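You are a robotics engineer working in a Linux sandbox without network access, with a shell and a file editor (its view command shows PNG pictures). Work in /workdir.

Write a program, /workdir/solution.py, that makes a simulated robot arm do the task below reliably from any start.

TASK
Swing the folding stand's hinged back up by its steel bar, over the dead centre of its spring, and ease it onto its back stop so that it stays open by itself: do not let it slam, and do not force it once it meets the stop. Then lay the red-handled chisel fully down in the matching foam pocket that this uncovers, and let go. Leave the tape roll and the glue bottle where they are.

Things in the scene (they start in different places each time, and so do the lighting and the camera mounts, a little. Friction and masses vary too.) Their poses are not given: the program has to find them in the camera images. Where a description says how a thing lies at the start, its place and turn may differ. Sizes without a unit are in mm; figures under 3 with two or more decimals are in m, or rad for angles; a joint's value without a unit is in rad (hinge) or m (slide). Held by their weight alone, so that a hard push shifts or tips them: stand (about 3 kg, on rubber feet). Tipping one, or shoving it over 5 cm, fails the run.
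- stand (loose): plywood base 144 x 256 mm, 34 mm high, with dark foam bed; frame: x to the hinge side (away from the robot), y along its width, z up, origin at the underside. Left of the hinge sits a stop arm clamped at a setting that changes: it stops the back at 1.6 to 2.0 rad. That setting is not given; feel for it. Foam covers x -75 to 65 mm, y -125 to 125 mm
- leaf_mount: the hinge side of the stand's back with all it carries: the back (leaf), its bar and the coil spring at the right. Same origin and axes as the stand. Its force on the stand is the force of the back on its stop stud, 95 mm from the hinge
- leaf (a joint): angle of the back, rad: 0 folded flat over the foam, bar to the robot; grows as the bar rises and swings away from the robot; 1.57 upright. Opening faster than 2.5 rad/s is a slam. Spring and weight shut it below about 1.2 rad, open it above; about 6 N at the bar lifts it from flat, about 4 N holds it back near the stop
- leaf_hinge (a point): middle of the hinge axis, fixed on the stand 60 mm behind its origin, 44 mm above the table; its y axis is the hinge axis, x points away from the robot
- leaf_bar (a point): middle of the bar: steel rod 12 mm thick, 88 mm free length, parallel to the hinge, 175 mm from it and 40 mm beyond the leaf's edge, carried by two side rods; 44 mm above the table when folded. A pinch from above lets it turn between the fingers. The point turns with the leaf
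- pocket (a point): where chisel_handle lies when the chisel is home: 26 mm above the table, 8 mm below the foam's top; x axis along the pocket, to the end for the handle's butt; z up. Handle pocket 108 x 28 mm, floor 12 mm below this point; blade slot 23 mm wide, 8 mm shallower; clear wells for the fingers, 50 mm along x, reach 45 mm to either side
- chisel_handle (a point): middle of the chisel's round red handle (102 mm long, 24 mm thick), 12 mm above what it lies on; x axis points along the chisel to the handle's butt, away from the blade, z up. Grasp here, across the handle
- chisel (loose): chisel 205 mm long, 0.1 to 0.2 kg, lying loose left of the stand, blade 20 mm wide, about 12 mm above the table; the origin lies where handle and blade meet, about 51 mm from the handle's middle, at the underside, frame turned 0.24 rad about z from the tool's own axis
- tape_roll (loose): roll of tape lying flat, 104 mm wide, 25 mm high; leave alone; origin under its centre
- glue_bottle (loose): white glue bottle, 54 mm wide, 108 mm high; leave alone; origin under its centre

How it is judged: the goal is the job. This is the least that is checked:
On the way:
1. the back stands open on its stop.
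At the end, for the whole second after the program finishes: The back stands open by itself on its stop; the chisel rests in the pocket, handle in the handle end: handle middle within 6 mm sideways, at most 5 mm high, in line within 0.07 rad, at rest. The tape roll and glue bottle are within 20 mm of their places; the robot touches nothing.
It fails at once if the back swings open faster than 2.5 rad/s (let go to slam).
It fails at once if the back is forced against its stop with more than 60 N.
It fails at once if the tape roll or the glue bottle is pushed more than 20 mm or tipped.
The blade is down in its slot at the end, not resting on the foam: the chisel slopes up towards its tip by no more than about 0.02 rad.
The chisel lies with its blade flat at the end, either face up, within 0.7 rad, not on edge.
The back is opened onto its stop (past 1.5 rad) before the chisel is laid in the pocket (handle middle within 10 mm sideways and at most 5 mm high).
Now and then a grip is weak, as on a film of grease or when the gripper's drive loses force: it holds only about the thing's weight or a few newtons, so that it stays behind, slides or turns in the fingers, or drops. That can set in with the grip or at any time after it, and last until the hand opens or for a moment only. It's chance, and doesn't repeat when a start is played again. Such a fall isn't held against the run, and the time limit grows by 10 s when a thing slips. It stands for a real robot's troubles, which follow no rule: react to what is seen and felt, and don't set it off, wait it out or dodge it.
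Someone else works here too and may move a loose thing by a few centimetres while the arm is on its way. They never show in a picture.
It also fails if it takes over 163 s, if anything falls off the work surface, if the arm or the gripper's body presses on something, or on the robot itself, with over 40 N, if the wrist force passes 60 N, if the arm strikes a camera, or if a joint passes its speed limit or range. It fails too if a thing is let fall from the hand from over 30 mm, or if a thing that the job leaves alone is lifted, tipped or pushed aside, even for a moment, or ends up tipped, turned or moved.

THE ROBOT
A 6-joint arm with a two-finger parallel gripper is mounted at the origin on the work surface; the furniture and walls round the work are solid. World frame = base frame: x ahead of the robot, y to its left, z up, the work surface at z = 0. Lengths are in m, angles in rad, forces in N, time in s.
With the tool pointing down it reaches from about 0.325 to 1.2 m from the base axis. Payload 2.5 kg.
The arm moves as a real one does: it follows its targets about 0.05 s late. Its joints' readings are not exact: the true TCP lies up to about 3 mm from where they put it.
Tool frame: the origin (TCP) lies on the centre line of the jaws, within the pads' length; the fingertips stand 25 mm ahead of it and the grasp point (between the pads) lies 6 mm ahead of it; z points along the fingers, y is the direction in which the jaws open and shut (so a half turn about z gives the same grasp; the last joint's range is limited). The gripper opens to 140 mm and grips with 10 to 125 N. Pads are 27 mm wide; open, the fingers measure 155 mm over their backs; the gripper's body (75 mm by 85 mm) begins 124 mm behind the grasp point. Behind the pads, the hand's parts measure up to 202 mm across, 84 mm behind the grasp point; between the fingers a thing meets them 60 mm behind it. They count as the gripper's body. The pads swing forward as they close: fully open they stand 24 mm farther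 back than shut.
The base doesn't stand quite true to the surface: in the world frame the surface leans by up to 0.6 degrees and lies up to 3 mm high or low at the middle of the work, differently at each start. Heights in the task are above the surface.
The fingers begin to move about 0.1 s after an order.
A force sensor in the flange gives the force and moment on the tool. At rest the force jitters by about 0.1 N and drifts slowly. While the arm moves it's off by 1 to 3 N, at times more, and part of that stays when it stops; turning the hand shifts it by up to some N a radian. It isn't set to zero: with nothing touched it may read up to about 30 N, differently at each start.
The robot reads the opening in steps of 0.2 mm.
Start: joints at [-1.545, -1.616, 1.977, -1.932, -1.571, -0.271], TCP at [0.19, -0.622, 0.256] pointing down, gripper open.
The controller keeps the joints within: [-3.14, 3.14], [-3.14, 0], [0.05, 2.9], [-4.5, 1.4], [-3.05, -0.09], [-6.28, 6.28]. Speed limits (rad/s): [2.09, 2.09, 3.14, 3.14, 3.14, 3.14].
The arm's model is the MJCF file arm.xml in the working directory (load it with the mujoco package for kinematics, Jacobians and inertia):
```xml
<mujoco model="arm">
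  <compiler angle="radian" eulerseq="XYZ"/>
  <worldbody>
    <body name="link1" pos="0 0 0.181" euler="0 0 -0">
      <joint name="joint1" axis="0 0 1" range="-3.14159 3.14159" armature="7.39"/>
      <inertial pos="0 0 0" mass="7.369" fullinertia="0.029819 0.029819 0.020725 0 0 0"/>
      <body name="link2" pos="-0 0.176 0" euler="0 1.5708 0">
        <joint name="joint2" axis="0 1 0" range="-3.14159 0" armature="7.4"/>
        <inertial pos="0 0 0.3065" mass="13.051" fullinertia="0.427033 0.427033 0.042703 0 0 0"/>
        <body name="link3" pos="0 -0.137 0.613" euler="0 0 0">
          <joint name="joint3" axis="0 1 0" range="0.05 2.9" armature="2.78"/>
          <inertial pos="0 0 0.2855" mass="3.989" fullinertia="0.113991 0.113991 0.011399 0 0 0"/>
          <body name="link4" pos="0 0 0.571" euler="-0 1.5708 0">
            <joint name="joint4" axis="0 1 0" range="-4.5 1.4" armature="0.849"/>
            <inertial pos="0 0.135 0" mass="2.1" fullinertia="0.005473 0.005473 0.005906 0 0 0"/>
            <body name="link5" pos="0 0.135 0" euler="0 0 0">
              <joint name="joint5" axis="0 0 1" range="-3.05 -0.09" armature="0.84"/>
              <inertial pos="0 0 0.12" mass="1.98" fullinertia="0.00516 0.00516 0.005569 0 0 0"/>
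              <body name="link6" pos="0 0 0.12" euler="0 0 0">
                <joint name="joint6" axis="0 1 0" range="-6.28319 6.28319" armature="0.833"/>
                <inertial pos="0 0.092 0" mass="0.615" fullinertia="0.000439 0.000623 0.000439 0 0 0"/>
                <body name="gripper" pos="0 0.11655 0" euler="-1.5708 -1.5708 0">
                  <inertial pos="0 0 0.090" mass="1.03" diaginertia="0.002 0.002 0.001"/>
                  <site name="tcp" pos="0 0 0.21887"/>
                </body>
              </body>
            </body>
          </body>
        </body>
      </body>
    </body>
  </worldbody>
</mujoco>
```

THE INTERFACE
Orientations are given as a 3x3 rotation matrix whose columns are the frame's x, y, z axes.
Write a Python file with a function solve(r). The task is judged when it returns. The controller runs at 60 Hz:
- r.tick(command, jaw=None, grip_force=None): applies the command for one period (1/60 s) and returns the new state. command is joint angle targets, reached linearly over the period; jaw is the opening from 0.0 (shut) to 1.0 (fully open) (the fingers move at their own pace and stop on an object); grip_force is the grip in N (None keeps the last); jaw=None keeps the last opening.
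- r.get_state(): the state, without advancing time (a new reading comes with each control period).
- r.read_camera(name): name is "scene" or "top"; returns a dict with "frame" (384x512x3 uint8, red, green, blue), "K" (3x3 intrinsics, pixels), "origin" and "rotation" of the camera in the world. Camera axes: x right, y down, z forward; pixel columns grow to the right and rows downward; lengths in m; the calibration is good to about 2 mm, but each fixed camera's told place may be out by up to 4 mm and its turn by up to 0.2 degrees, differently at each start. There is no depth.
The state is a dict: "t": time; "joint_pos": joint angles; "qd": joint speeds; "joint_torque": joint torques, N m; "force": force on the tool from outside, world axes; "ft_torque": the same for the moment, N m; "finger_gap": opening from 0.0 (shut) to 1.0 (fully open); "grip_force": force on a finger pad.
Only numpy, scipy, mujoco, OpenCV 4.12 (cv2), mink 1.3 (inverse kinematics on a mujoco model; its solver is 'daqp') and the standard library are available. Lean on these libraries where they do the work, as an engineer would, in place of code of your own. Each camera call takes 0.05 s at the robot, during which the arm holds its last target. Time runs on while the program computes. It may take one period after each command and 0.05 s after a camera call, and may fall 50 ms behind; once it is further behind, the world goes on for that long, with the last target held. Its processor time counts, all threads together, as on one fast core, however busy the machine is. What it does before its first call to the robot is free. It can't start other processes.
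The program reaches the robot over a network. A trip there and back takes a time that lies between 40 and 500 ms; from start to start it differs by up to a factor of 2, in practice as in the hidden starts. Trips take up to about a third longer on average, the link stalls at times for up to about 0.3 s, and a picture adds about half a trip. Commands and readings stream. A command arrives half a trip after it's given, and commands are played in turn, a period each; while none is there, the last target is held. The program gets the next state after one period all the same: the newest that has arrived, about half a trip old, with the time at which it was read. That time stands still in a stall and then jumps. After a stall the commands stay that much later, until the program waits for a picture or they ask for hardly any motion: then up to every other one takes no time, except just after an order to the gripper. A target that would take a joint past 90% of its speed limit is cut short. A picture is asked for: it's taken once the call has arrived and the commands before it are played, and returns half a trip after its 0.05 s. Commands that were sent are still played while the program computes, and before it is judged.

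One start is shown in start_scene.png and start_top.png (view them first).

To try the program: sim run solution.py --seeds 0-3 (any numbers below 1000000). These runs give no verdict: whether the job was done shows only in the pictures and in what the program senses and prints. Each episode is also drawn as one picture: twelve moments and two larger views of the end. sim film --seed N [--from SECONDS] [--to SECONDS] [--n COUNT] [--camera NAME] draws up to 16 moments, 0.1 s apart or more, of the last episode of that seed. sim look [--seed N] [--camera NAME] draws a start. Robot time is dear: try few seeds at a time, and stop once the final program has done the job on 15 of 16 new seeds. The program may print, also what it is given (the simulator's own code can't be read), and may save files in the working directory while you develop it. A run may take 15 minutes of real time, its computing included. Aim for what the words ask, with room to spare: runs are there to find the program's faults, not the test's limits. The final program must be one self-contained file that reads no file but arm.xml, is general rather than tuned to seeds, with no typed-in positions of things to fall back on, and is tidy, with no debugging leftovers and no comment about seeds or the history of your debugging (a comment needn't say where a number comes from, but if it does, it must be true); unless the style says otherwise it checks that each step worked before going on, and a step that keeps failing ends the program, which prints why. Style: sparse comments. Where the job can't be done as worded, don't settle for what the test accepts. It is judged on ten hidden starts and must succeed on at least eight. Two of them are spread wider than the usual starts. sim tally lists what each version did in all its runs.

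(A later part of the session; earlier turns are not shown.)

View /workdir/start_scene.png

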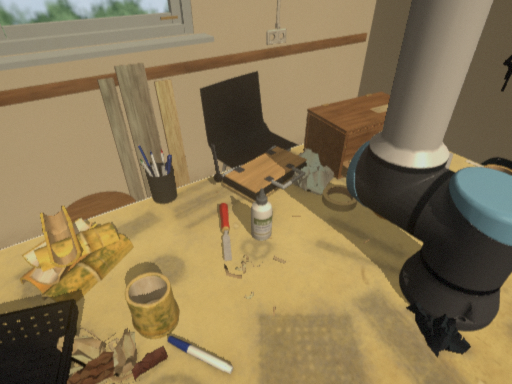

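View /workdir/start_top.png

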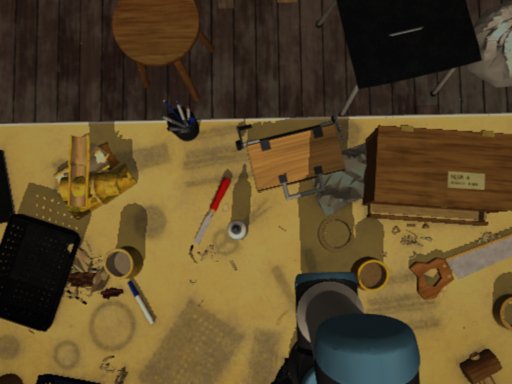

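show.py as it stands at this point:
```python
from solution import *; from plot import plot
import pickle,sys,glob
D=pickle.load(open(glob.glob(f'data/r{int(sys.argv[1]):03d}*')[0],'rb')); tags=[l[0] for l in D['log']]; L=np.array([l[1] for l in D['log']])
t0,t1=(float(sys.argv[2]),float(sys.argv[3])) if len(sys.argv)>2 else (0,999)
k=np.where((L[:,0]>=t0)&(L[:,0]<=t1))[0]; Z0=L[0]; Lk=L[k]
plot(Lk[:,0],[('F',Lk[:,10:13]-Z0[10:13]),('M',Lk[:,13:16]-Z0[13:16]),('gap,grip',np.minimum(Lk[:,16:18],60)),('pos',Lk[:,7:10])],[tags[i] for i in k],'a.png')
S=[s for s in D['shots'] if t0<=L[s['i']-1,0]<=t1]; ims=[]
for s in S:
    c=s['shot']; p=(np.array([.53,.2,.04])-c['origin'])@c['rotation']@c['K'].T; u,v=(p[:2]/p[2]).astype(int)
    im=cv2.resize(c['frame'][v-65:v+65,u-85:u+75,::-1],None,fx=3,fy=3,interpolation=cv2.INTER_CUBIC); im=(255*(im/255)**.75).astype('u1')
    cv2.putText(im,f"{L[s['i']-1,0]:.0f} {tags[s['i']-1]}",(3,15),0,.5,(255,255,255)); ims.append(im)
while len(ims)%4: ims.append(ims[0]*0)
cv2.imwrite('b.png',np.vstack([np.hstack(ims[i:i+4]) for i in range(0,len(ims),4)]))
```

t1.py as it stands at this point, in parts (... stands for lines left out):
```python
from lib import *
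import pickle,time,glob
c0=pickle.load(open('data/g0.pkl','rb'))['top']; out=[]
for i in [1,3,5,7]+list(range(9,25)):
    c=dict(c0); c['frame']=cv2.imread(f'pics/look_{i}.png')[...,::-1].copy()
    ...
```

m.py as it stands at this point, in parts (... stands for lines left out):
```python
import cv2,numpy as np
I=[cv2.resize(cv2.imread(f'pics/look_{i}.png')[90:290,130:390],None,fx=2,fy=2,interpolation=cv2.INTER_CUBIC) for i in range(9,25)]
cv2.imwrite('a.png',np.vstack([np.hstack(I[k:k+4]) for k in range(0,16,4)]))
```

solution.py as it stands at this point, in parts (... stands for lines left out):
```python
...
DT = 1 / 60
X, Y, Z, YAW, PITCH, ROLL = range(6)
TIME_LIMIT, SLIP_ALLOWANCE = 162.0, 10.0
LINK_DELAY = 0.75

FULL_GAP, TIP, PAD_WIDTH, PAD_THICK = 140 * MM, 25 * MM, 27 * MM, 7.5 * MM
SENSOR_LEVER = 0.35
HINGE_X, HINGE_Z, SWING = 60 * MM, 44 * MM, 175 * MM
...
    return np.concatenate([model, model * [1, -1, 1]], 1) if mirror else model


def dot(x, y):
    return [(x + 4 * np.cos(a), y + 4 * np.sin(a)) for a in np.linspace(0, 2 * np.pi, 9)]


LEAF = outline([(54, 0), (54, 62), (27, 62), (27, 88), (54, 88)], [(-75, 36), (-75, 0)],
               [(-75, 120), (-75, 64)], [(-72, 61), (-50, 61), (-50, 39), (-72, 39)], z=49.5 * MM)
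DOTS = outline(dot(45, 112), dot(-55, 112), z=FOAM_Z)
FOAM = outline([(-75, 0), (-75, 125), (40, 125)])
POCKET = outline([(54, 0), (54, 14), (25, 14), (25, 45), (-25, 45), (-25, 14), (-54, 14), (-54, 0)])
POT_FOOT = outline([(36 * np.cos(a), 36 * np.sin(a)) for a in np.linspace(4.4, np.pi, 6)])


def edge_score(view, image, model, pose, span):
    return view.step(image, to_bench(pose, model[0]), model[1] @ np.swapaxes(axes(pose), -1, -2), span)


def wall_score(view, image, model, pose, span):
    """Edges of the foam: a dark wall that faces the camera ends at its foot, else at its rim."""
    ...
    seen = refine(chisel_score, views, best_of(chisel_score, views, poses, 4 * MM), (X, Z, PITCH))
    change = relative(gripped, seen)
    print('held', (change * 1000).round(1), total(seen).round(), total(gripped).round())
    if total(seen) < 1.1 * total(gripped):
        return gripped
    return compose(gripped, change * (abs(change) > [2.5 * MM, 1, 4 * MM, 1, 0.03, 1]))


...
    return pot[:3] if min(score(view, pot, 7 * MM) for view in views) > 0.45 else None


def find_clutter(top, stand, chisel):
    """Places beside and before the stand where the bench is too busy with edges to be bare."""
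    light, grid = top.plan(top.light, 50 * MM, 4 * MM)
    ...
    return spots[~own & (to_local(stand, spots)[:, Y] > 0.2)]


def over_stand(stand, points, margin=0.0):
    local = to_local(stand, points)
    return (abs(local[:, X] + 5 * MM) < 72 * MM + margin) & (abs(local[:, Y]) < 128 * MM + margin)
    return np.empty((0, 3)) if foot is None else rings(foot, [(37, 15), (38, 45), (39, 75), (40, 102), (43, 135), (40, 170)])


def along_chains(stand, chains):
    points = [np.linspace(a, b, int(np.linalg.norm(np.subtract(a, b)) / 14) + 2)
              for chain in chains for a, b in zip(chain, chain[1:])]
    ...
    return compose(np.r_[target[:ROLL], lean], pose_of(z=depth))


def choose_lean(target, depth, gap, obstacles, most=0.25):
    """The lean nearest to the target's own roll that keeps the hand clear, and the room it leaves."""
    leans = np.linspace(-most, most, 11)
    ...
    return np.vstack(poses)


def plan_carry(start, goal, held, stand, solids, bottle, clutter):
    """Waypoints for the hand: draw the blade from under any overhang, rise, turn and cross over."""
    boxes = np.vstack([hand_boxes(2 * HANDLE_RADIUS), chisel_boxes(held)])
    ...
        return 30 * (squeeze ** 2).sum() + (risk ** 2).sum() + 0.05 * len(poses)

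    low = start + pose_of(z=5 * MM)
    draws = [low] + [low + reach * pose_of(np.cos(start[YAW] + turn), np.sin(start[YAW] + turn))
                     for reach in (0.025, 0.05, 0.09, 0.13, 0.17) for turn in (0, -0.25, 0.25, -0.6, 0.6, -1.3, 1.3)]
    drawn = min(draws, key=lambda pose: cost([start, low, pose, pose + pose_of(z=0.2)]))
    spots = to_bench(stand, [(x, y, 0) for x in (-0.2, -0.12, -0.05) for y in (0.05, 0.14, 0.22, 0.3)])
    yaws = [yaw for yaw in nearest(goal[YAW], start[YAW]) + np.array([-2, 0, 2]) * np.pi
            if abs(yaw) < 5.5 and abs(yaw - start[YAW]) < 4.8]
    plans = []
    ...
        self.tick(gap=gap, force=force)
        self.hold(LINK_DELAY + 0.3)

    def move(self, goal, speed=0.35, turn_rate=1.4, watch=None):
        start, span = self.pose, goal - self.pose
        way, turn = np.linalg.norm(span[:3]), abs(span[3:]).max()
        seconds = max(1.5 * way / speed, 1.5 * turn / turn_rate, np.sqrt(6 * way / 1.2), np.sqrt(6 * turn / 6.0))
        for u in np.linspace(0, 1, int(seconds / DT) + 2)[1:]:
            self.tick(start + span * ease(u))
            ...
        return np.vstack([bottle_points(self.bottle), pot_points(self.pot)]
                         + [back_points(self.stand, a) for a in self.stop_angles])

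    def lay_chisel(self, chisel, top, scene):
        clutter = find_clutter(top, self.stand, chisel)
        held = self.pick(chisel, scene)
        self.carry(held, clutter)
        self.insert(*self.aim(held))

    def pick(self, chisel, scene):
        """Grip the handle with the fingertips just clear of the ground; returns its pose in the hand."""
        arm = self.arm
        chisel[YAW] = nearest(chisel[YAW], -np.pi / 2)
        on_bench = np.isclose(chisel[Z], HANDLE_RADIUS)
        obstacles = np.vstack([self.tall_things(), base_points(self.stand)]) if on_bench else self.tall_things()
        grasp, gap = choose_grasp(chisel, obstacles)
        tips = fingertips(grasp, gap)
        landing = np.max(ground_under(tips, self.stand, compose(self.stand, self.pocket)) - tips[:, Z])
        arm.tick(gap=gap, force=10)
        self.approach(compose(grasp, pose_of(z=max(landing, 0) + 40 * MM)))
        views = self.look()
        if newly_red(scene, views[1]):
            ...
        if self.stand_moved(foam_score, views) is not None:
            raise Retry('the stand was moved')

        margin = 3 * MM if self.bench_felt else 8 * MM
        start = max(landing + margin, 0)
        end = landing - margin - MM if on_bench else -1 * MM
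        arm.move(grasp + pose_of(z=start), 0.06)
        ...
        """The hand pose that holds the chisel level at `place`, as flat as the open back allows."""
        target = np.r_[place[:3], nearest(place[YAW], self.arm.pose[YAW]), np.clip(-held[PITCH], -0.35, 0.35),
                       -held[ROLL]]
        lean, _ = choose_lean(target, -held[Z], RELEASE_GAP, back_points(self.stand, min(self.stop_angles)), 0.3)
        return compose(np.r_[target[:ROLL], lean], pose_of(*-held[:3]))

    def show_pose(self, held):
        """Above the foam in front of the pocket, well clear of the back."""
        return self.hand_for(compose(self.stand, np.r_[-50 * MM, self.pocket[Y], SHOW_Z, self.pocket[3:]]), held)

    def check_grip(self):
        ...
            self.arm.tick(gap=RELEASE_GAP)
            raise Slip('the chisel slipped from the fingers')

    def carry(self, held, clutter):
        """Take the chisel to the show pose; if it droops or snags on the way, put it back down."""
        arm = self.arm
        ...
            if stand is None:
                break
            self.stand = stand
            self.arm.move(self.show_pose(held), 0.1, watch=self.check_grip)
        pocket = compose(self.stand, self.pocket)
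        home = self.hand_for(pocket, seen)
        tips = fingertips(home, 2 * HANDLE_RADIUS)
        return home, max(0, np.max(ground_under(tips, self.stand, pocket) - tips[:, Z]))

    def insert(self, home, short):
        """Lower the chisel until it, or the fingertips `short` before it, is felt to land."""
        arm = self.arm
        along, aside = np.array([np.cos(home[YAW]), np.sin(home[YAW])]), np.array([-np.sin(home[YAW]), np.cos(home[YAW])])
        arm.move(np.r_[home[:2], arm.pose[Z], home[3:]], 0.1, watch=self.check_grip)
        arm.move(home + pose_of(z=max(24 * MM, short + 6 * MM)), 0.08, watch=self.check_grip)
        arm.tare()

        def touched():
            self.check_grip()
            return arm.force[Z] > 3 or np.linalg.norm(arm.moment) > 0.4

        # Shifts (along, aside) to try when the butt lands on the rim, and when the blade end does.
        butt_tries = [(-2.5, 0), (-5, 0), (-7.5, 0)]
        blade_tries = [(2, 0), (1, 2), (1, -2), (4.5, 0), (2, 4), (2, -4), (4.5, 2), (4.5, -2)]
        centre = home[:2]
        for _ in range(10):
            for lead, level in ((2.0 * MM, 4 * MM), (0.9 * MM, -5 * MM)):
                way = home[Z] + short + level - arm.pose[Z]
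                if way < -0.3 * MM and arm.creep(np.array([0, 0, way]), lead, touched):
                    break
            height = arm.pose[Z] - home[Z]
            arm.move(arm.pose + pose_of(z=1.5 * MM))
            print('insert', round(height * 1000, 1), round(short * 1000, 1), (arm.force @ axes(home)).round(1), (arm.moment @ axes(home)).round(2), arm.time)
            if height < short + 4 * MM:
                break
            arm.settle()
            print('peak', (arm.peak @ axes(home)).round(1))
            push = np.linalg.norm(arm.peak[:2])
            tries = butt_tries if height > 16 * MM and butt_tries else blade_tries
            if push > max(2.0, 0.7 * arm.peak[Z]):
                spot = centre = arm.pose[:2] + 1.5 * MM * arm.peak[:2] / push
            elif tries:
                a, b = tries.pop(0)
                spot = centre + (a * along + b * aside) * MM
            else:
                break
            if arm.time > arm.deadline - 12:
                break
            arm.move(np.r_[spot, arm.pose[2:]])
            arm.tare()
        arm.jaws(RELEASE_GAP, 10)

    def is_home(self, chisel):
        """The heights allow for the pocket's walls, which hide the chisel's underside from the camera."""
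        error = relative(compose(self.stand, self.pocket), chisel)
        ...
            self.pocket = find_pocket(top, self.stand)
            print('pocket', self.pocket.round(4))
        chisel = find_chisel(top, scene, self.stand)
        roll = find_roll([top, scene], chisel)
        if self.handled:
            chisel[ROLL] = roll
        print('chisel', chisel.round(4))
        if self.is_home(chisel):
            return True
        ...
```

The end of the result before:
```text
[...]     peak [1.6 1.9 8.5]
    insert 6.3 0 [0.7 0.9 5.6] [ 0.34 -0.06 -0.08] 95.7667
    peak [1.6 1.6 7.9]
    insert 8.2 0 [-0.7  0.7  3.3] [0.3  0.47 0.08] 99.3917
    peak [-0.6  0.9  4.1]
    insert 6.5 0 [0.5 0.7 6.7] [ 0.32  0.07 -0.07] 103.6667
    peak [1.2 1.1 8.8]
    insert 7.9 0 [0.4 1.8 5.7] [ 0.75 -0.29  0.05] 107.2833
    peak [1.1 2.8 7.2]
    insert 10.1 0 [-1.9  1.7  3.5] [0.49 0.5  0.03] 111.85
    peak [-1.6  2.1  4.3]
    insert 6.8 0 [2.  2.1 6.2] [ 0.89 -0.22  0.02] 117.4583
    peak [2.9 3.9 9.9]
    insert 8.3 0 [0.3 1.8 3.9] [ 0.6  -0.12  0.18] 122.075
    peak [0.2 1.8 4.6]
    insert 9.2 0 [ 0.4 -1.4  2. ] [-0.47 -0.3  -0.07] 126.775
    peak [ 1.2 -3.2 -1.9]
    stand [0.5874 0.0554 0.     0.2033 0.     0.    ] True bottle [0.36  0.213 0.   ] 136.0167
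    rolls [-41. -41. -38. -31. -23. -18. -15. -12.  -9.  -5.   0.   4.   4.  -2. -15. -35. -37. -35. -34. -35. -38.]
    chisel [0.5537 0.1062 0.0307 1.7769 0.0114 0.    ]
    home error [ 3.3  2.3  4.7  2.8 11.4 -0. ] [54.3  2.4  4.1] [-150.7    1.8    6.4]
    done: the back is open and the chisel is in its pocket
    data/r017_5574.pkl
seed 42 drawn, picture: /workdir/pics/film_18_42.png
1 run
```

```bash
cd /workdir; python show.py 15 62 72; cp a.png a1.png; python show.py 16 22 36; cp a.png a2.png; python show.py 17 56 137;  python -c "
import cv2,numpy as np
cv2.imwrite('a.png',np.vstack([cv2.imread('a1.png')[:690],cv2.imread('a2.png')[:690]]))"; sim film --seed 41 --from 69.6 --to 71.1 --n 12
```

View /workdir/a.png

View /workdir/b.png

View /workdir/pics/film_17_41.png

```text
picture: /workdir/pics/part_1_41.png
Traceback (most recent call last):
  File "/workdir/show.py", line 13, in <module>
    cv2.imwrite('b.png',np.vstack([np.hstack(ims[i:i+4]) for i in range(0,len(ims),4)]))
                        ~~~~~~~~~^^^^^^^^^^^^^^^^^^^^^^^^^^^^^^^^^^^^^^^^^^^^^^^^^^^^^^
ValueError: need at least one array to concatenate
```

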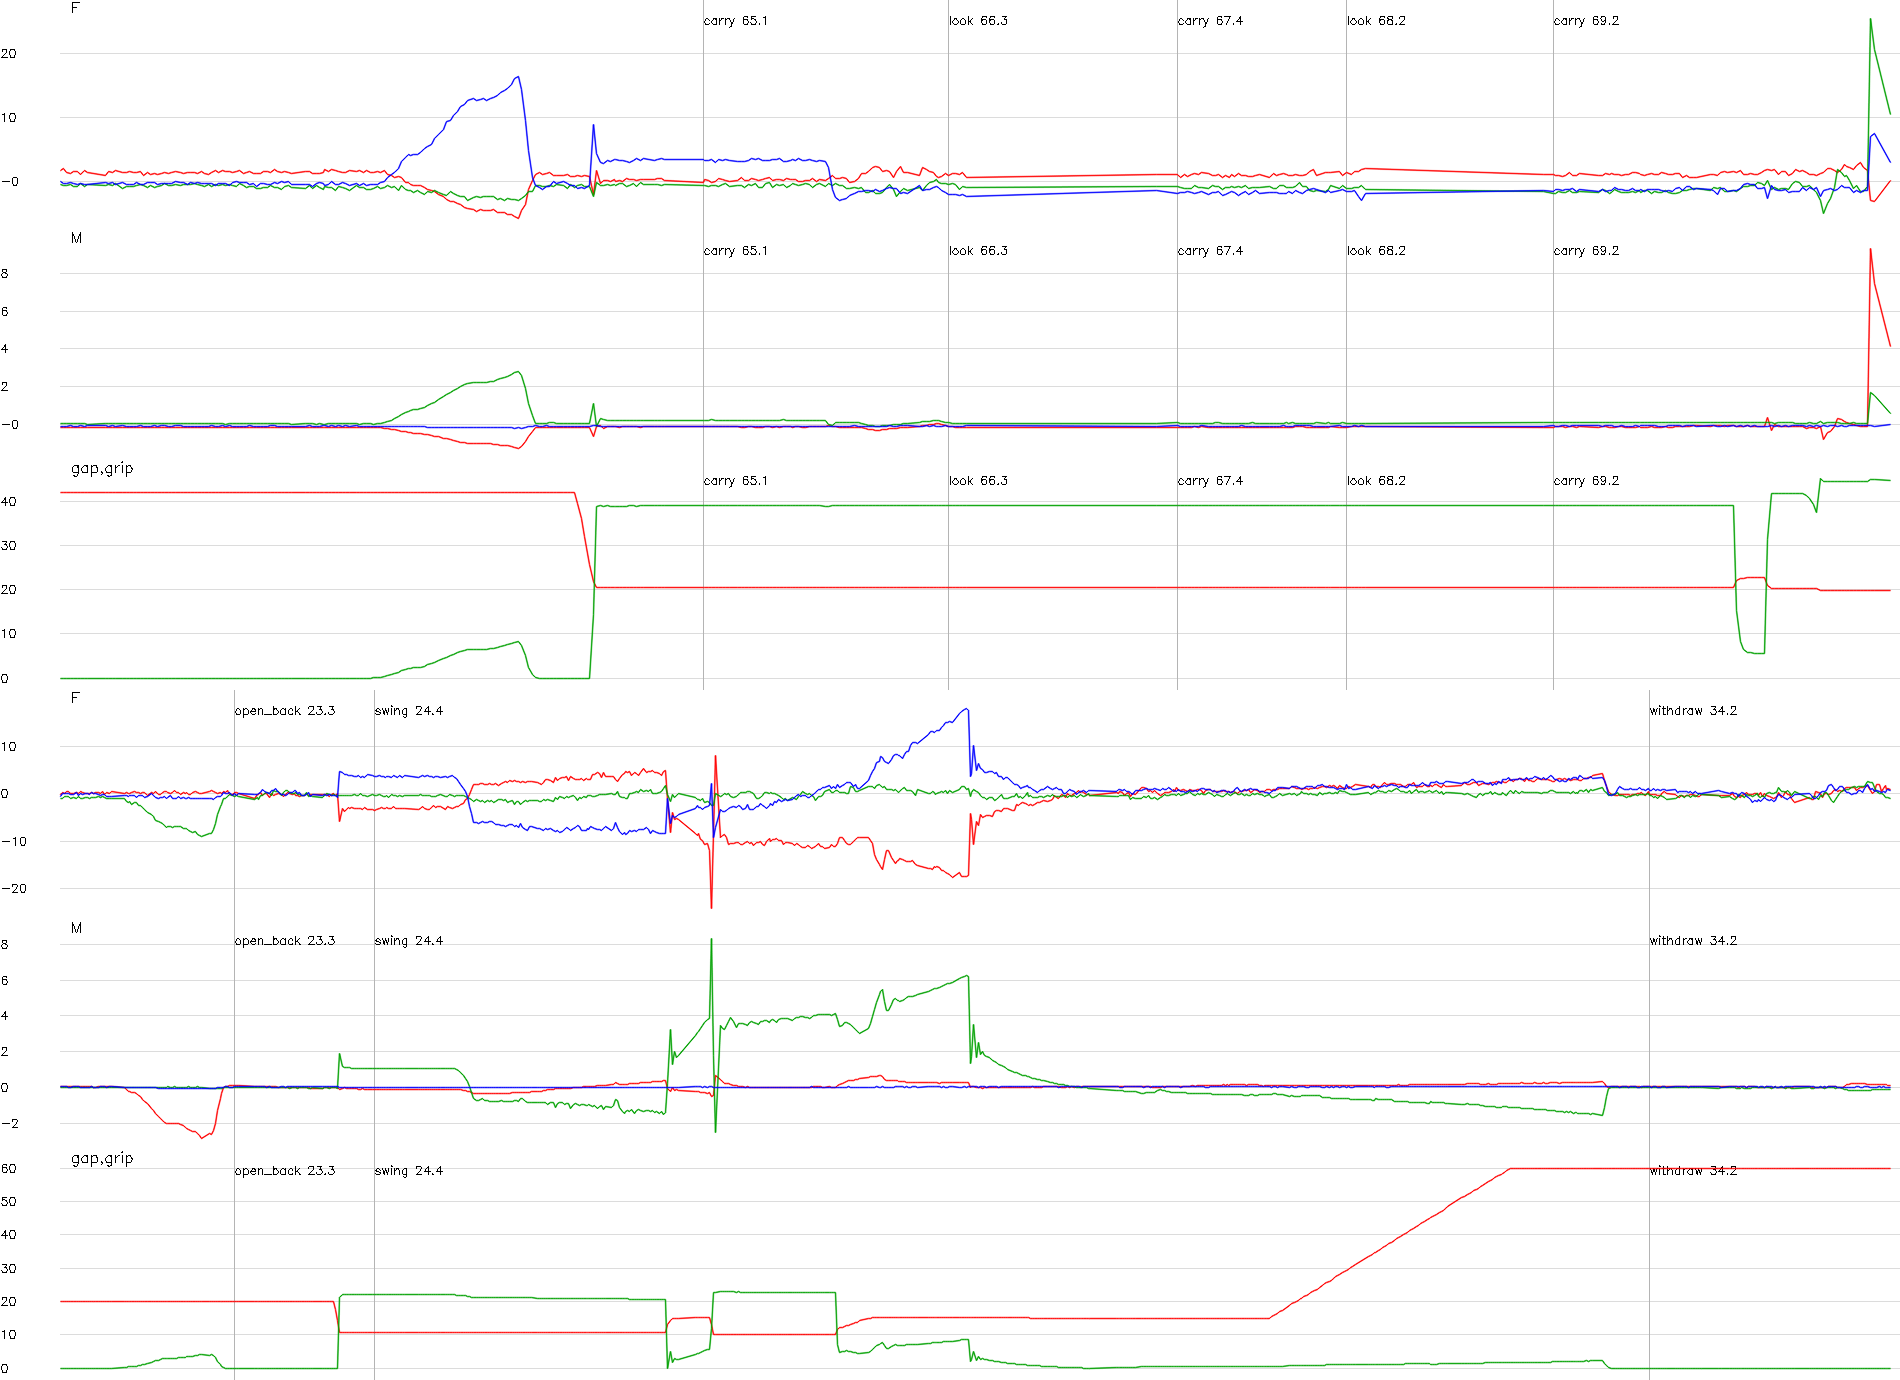

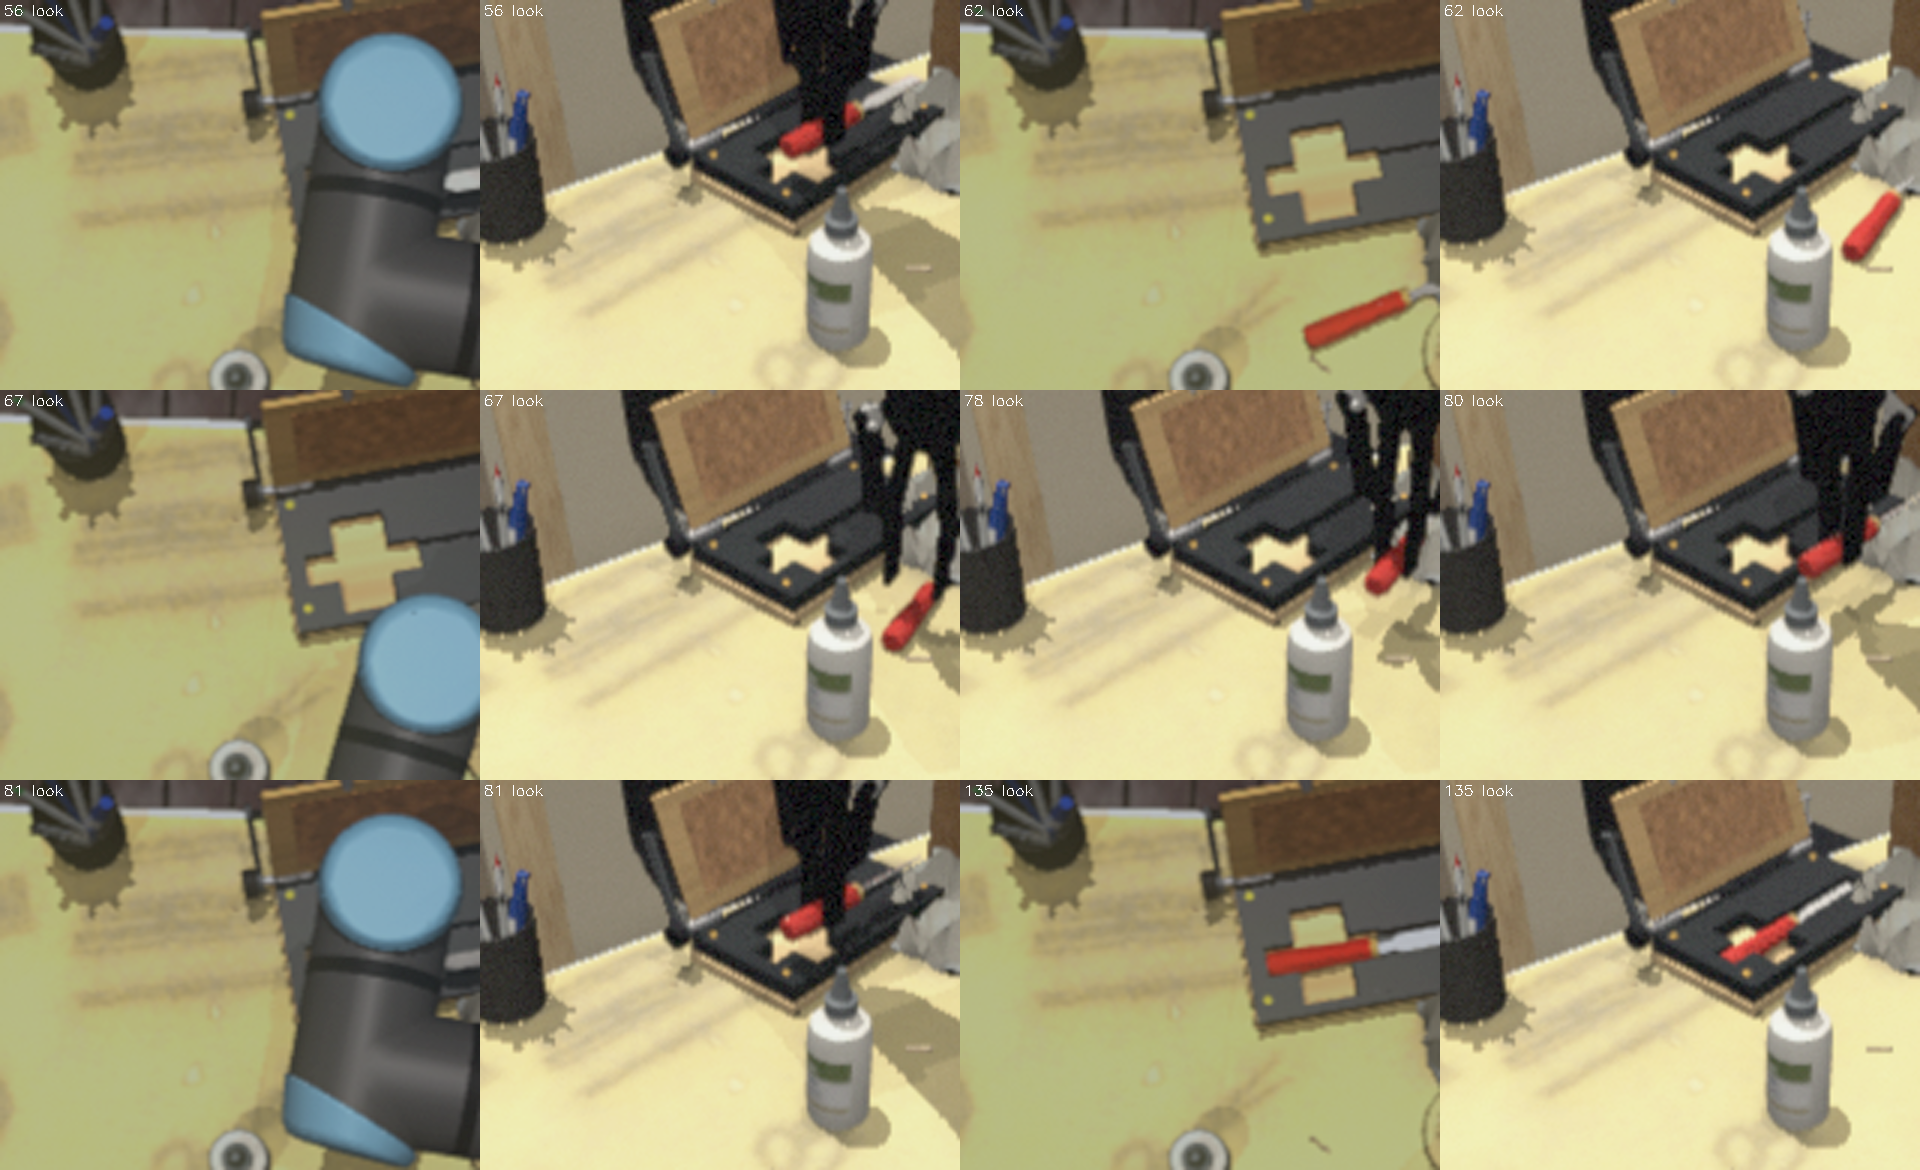

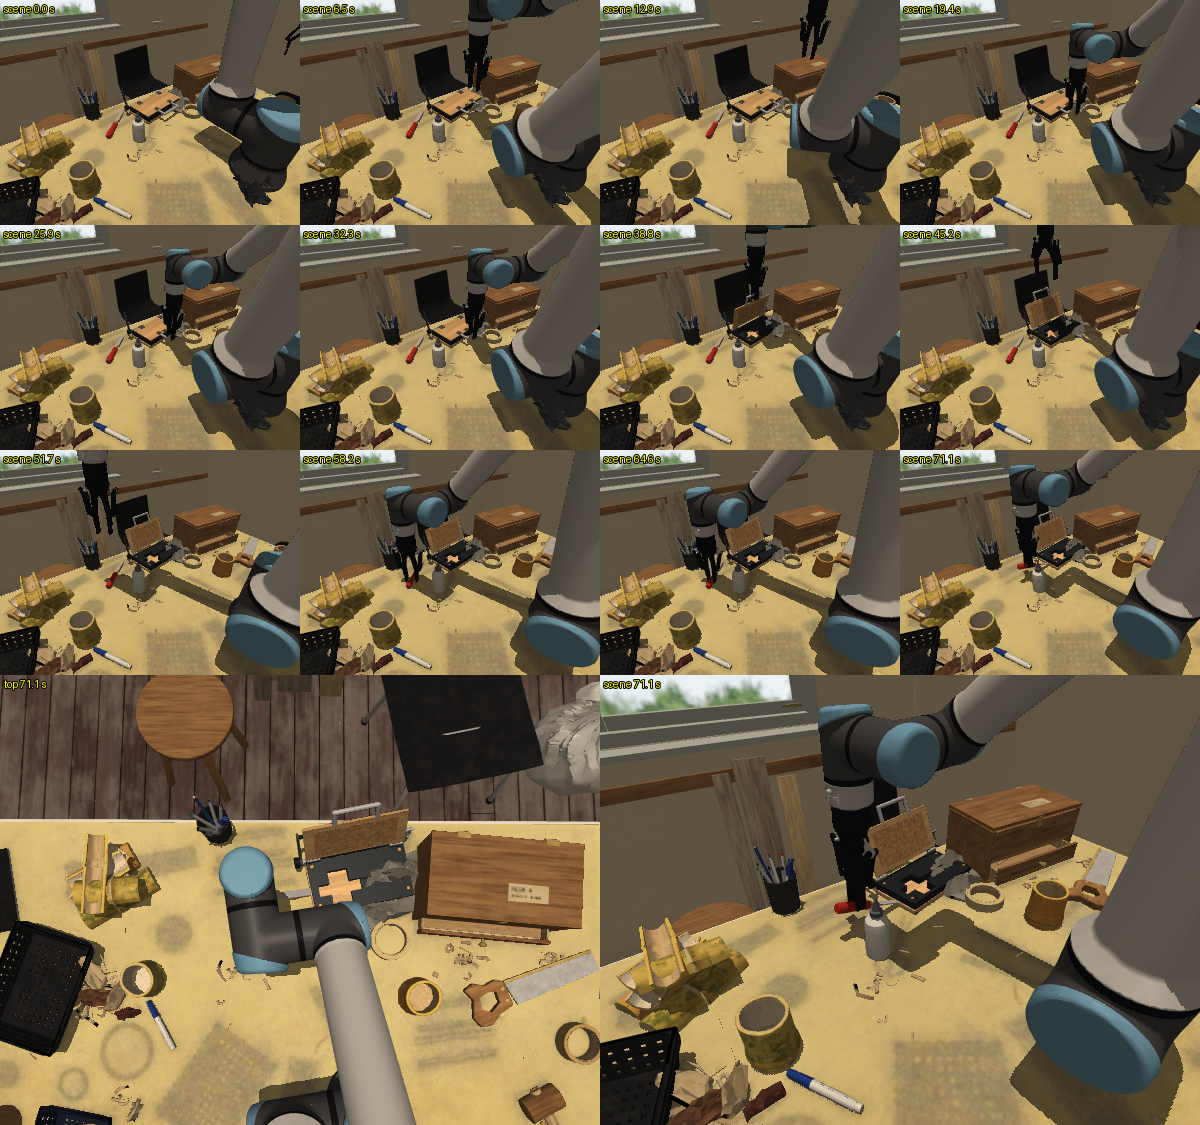

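```bash
cd /workdir; python - <<'E'
s=open('solution.py').read()
def rep(a,b):
    global s
    assert s.count(a)==1,(a,s.count(a)); s=s.replace(a,b)
def between(a,b,new):
    global s
    i=s.index(a); j=s.index(b,i) if b else len(s); s=s[:i]+new+s[j:]
rep("total(seen) < 1.1 *","total(seen) < 1.04 *"); rep("[2.5 * MM, 1, 4 * MM, 1, 0.03, 1]","[2.5 * MM, 1, 2 * MM, 1, 0.03, 1]")
rep('''    def move(self, goal, speed=0.35, turn_rate=1.4, watch=None):
''','''    def move(self, goal, speed=0.35, watch=None):
        """A straight, smooth move; False if it was cut short because `watch` returned true."""
''')
rep("1.5 * turn / turn_rate","1.5 * turn / TURN_RATE"); rep("LINK_DELAY = 0.75\n","LINK_DELAY = 0.75\nTURN_RATE = 1.4\n")
rep('''            if watch:
                watch()
''','''            if watch and watch():
                return False
        return True
''')
between("def choose_lean","def sweep",'''def choose_lean(target, depth, gap, solids, doubtful=None, most=0.25):
    """The lean nearest to the target's own roll that keeps the hand clear, and the room it leaves."""
    leans = np.linspace(-most, most, 11)
    hands = np.array([hand_at(target, lean, depth) for lean in leans])
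    room = clearance(hands, hand_boxes(gap), solids)
    merit = np.minimum(room, 12 * MM) - 8 * MM * abs(leans - target[ROLL])
    if doubtful is not None:
        merit += 0.4 * np.minimum(clearance(hands, hand_boxes(gap), doubtful), 10 * MM)
    return leans[merit.argmax()], room[merit.argmax()]


def choose_grasp(chisel, solids, doubtful):
    """The hand pose and opening for the pick: on the handle's middle unless that is cramped."""
    options = []
    for gap, shift in product(PICK_GAPS, np.array([0, 4, -4, 8, -8, 25]) * MM):
        target, depth = compose(chisel, pose_of(shift)), TIP - HANDLE_RADIUS + 1 * MM
        lean, room = choose_lean(target, depth, gap, solids, doubtful)
        merit = min(room, 8 * MM) - 0.25 * abs(shift) + 0.2 * gap
        options.append((merit, room, hand_at(target, lean, depth), gap))
    _, room, grasp, gap = max(options, key=lambda option: option[0])
    print('grasp', room, gap, relative(chisel, grasp).round(3))
    if room < -3 * MM:
        raise Retry('there is no room for the hand at the chisel')
    return grasp, gap


''')
between("def plan_carry","    def cost",'''def plan_carry(start, goal, held, stand, solids, doubtful):
    """Waypoints for the hand: ease off the ground, draw the blade from under any overhang, rise,
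    go to a free spot, turn there, cross over and come down."""
    boxes = np.vstack([hand_boxes(2 * HANDLE_RADIUS), chisel_boxes(held)])

''')
between("    draws = [low] + [low","    drawn = min",'''    draws = [low]
    if not over_stand(stand, to_bench(start, [(0.045, 0, 0), (-0.05, 0, 0), (-0.14, 0, 0)])).any():
        draws += [low + reach * pose_of(np.cos(start[YAW] + turn), np.sin(start[YAW] + turn))
                  for reach in (0.025, 0.05, 0.09, 0.13, 0.17) for turn in (0, -0.25, 0.25, -0.6, 0.6, -1.3, 1.3)]
''')
between("def find_clutter","def over_stand",'''def find_tape(top, stand):
    """The tape roll, by the two circles of its rim, which may be lighter or darker than the bench."""
    def score(view, pose, span):
        return abs(view.step(view.light, to_bench(pose, TAPE[0])[..., None, :], TAPE[1][:, None], span)).clip(0, 0.1).mean(-1)

    poses = around(pose_of(*stand[:2]), {X: np.arange(-0.33, -0.06, 0.003), Y: np.arange(-0.27, 0.12, 0.003)})
    return best_of(score, [top], poses, 2 * MM)[:3]


def find_clutter(top, stand, chisel, known):
    """Places left of the stand where the bench is too busy with edges to be bare, `known` ones aside."""
    light, grid = top.plan(top.light, 50 * MM, 4 * MM)
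    edges = cv2.morphologyEx(light, cv2.MORPH_GRADIENT, np.ones((3, 3))) > 0.25
    busy = cv2.blur(np.float32(edges), (13, 13)) > 0.55
    spots = grid[::5, ::5][cv2.dilate(np.uint8(busy), np.ones((5, 5)))[::5, ::5] > 0] * [1, 1, 0]
    keep = (to_local(stand, spots)[:, Y] > 0.2) & (np.linalg.norm(spots - chisel[:3], axis=1) < 0.35)
    keep &= np.any(abs(to_local(chisel, spots)[:, :2] + [0.05, 0]) > [0.14, 0.045], 1)
    for foot in known:
        keep &= np.linalg.norm(spots - foot, axis=1) > 0.08
    return spots[keep]


''')
rep("\n\n\ndef edge_score","\nTAPE = outline(*(circle(0, 0, radius, 30) for radius in (52, 39)), z=25 * MM, mirror=False)\n\n\ndef edge_score")
rep('''def dot(x, y):
    return [(x + 4 * np.cos(a), y + 4 * np.sin(a)) for a in np.linspace(0, 2 * np.pi, 9)]''','''def circle(x, y, radius, sides):
    return [(x + radius * np.cos(a), y + radius * np.sin(a)) for a in np.linspace(0, 2 * np.pi, sides + 1)]''')
rep("dot(45, 112), dot(-55, 112)","circle(45, 112, 4, 8), circle(-55, 112, 4, 8)")
rep("def along_chains",'''def columns(feet, height):
    return np.vstack([np.reshape(feet, (-1, 3)) + [0, 0, z] for z in np.arange(0.03, height, 0.04)])


def along_chains''')
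between("    def lay_chisel","        tips = fingertips(grasp",'''    def lay_chisel(self, chisel, top, scene):
        clutter = find_clutter(top, self.stand, chisel, [foot for foot in (self.bottle, self.pot) if foot is not None])
        # The bottle counts as endlessly tall here, so that the chisel is not carried over it.
        doubtful = np.vstack([columns(clutter, 0.12), columns(self.bottle, 0.3)])
        solids = self.tall_things()
        if np.isclose(chisel[Z], HANDLE_RADIUS):
            solids = np.vstack([solids, base_points(self.stand), rings(find_tape(top, self.stand), [(52, 10), (52, 25)])])
        held = self.pick(chisel, *choose_grasp(chisel, solids, doubtful), scene)
        self.carry(held, plan_carry(self.arm.pose, self.show_pose(held), held, self.stand, solids, doubtful))
        self.insert(*self.aim(held))

    def pick(self, chisel, grasp, gap, scene):
        """Grip the handle with the fingertips just clear of the ground; returns its pose in the hand."""
        arm = self.arm
        grasp[YAW] = nearest(grasp[YAW], -np.pi / 2)
        on_bench = np.isclose(chisel[Z], HANDLE_RADIUS)
''')
rep("else 8 * MM\n        start","else 9 * MM\n        start")
rep("back_points(self.stand, min(self.stop_angles)), 0.3)","back_points(self.stand, min(self.stop_angles)), most=0.3)")
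rep("self.hand_for(compose(self.stand, np.r_[-50 * MM, self.pocket[Y], SHOW_Z, self.pocket[3:]]), held)","self.hand_for(compose(self.stand, self.pocket + pose_of(-18 * MM, z=SHOW_Z - POCKET_Z)), held)")
between("    def carry(","    def aim",'''    def carry(self, held, path):
        """Follow the path, with a look after rising and whenever the grip is felt to shift.
        A chisel that droops or snags is put back down."""
        arm = self.arm
        risen, turned = 2, 4
        print('path', np.round(path, 3)[[1, 4]], arm.time)
        pinch = arm.pinch

        def shifted():
            self.check_grip()
            if leg > risen and np.linalg.norm(arm.side_force()) > 7:
                raise Slip('the chisel snagged on the way')
            return leg > risen and abs(arm.pinch - pinch) > 1.0

        try:
            for leg, pose in enumerate(path):
                arrived = False
                while not arrived:
                    arrived = arm.move(pose, 0.075 if leg > turned else 0.12, shifted)
                    if not arrived or leg in (risen, turned):
                        print('look', leg, arrived, arm.pinch - pinch, arm.time)
                        scene, = self.look(['scene'])
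                        self.check_grip()
                        if droops(scene, compose(arm.pose, held)):
                            raise Slip('the chisel drooped in the fingers')
                        pinch = arm.pinch
        except Slip:
            if arm.gap > 15 * MM:
                for pose in path[risen:leg][::-1] + [path[1] + pose_of(z=6 * MM)]:
                    arm.move(pose, 0.12)
                arm.jaws(PICK_GAPS[0])
            raise

''')
between("    def insert(","    def is_home",'''    def insert(self, home, short):
        """Lower the chisel until it lands, or the fingertips do `short` before it, and let go."""
        arm = self.arm
        floor = home[Z] + short
        heading = axes(pose_of(yaw=home[YAW]))[:2, :2]
        arm.move(np.r_[home[:2], arm.pose[Z], home[3:]], 0.1, self.check_grip)
        arm.move(home + pose_of(z=max(24 * MM, short + 7 * MM)), 0.08, self.check_grip)

        def touched():
            self.check_grip()
            return arm.force[Z] > 3 or np.linalg.norm(arm.moment) > 0.3

        # Shifts in mm (to the butt, aside) to try, by what the height says has landed.
        butt_on_rim = [(-2.5, 0), (-5, 0), (-7.5, 0)]
        blade_on_foam = [(2.5, 0), (1, 2), (1, -2), (5, 0), (2, 4), (2, -4)]
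        handle_on_step = [(3, 0), (0, 0)]
        centre = home[:2]
        for _ in range(8):
            arm.tare()
            for lead, level in ((2.0 * MM, floor + 5 * MM), (0.9 * MM, floor - 5 * MM)):
                way = level - arm.pose[Z]
                if way < -0.3 * MM and arm.creep(np.array([0, 0, way]), lead, touched):
                    break
            height = arm.pose[Z] - home[Z]
            arm.move(arm.pose + pose_of(z=1.5 * MM))
            print('insert', round(height * 1000, 1), round(short * 1000, 1), (arm.force @ axes(home)).round(1), (arm.moment @ axes(home)).round(2), arm.time)
            if height < short + 5 * MM or arm.time > arm.deadline - 14:
                break
            arm.hold(0.3)
            print('peak', (arm.peak @ axes(home)).round(1))
            push = np.linalg.norm(arm.peak[:2])
            tries = handle_on_step if height < 9 * MM else butt_on_rim if height > 16 * MM and butt_on_rim else blade_on_foam
            if push > max(2.0, 0.7 * arm.peak[Z]):
                spot = centre = arm.pose[:2] + 1.5 * MM * arm.peak[:2] / push
            elif tries:
                spot = centre + heading @ tries.pop(0) * MM
            else:
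                break
            arm.move(np.r_[spot, arm.pose[2:]])
        arm.jaws(RELEASE_GAP, 10)

''')
rep("self.arm.move(self.show_pose(held), 0.1, watch=self.check_grip)","self.arm.move(self.show_pose(held), 0.1, self.check_grip)")
rep('''        roll = find_roll([top, scene], chisel)
        if self.handled:
            chisel[ROLL] = roll
''','''        if self.handled:
            chisel[ROLL] = find_roll([top, scene], chisel)
''')
open('solution.py','w').write(s)
E
cat > t13.py <<'E'
from solution import *
import pickle,glob,time
c0=pickle.load(open('data/g0.pkl','rb'))['top']; out=[]; C=[]
for i in range(9,25):
    c=dict(c0); c['frame']=cv2.imread(f'pics/look_{i}.png')[...,::-1].copy(); C.append((c,None))
for f in sorted(glob.glob('data/r*')):
    S=pickle.load(open(f,'rb'))['shots']; i=[k for k,s in enumerate(S) if s['pocket'] is not None][0]; C.append((S[i-2]['shot'],S[i]['stand']))
for c,st in C:
    top=View(c); st=find_shut_stand(top) if st is None else st; t=time.time(); p=find_tape(top,st); t=time.time()-t
    im=cv2.resize(c['frame'][...,::-1],None,fx=2,fy=2); q=(p+[0,0,.025]-top.origin)@top.R@top.K.T; cv2.circle(im,tuple((q[:2]/q[2]*2).astype(int)),4,(0,0,255),-1); out.append(im[300:580,500:800])
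print(t)
while len(out)%6: out.append(out[0]*0)
cv2.imwrite('a.png',np.vstack([np.hstack(out[k:k+6]) for k in range(0,len(out),6)]))
E
python t13.py
```

View /workdir/a.png

```text
1.4364938735961914
```

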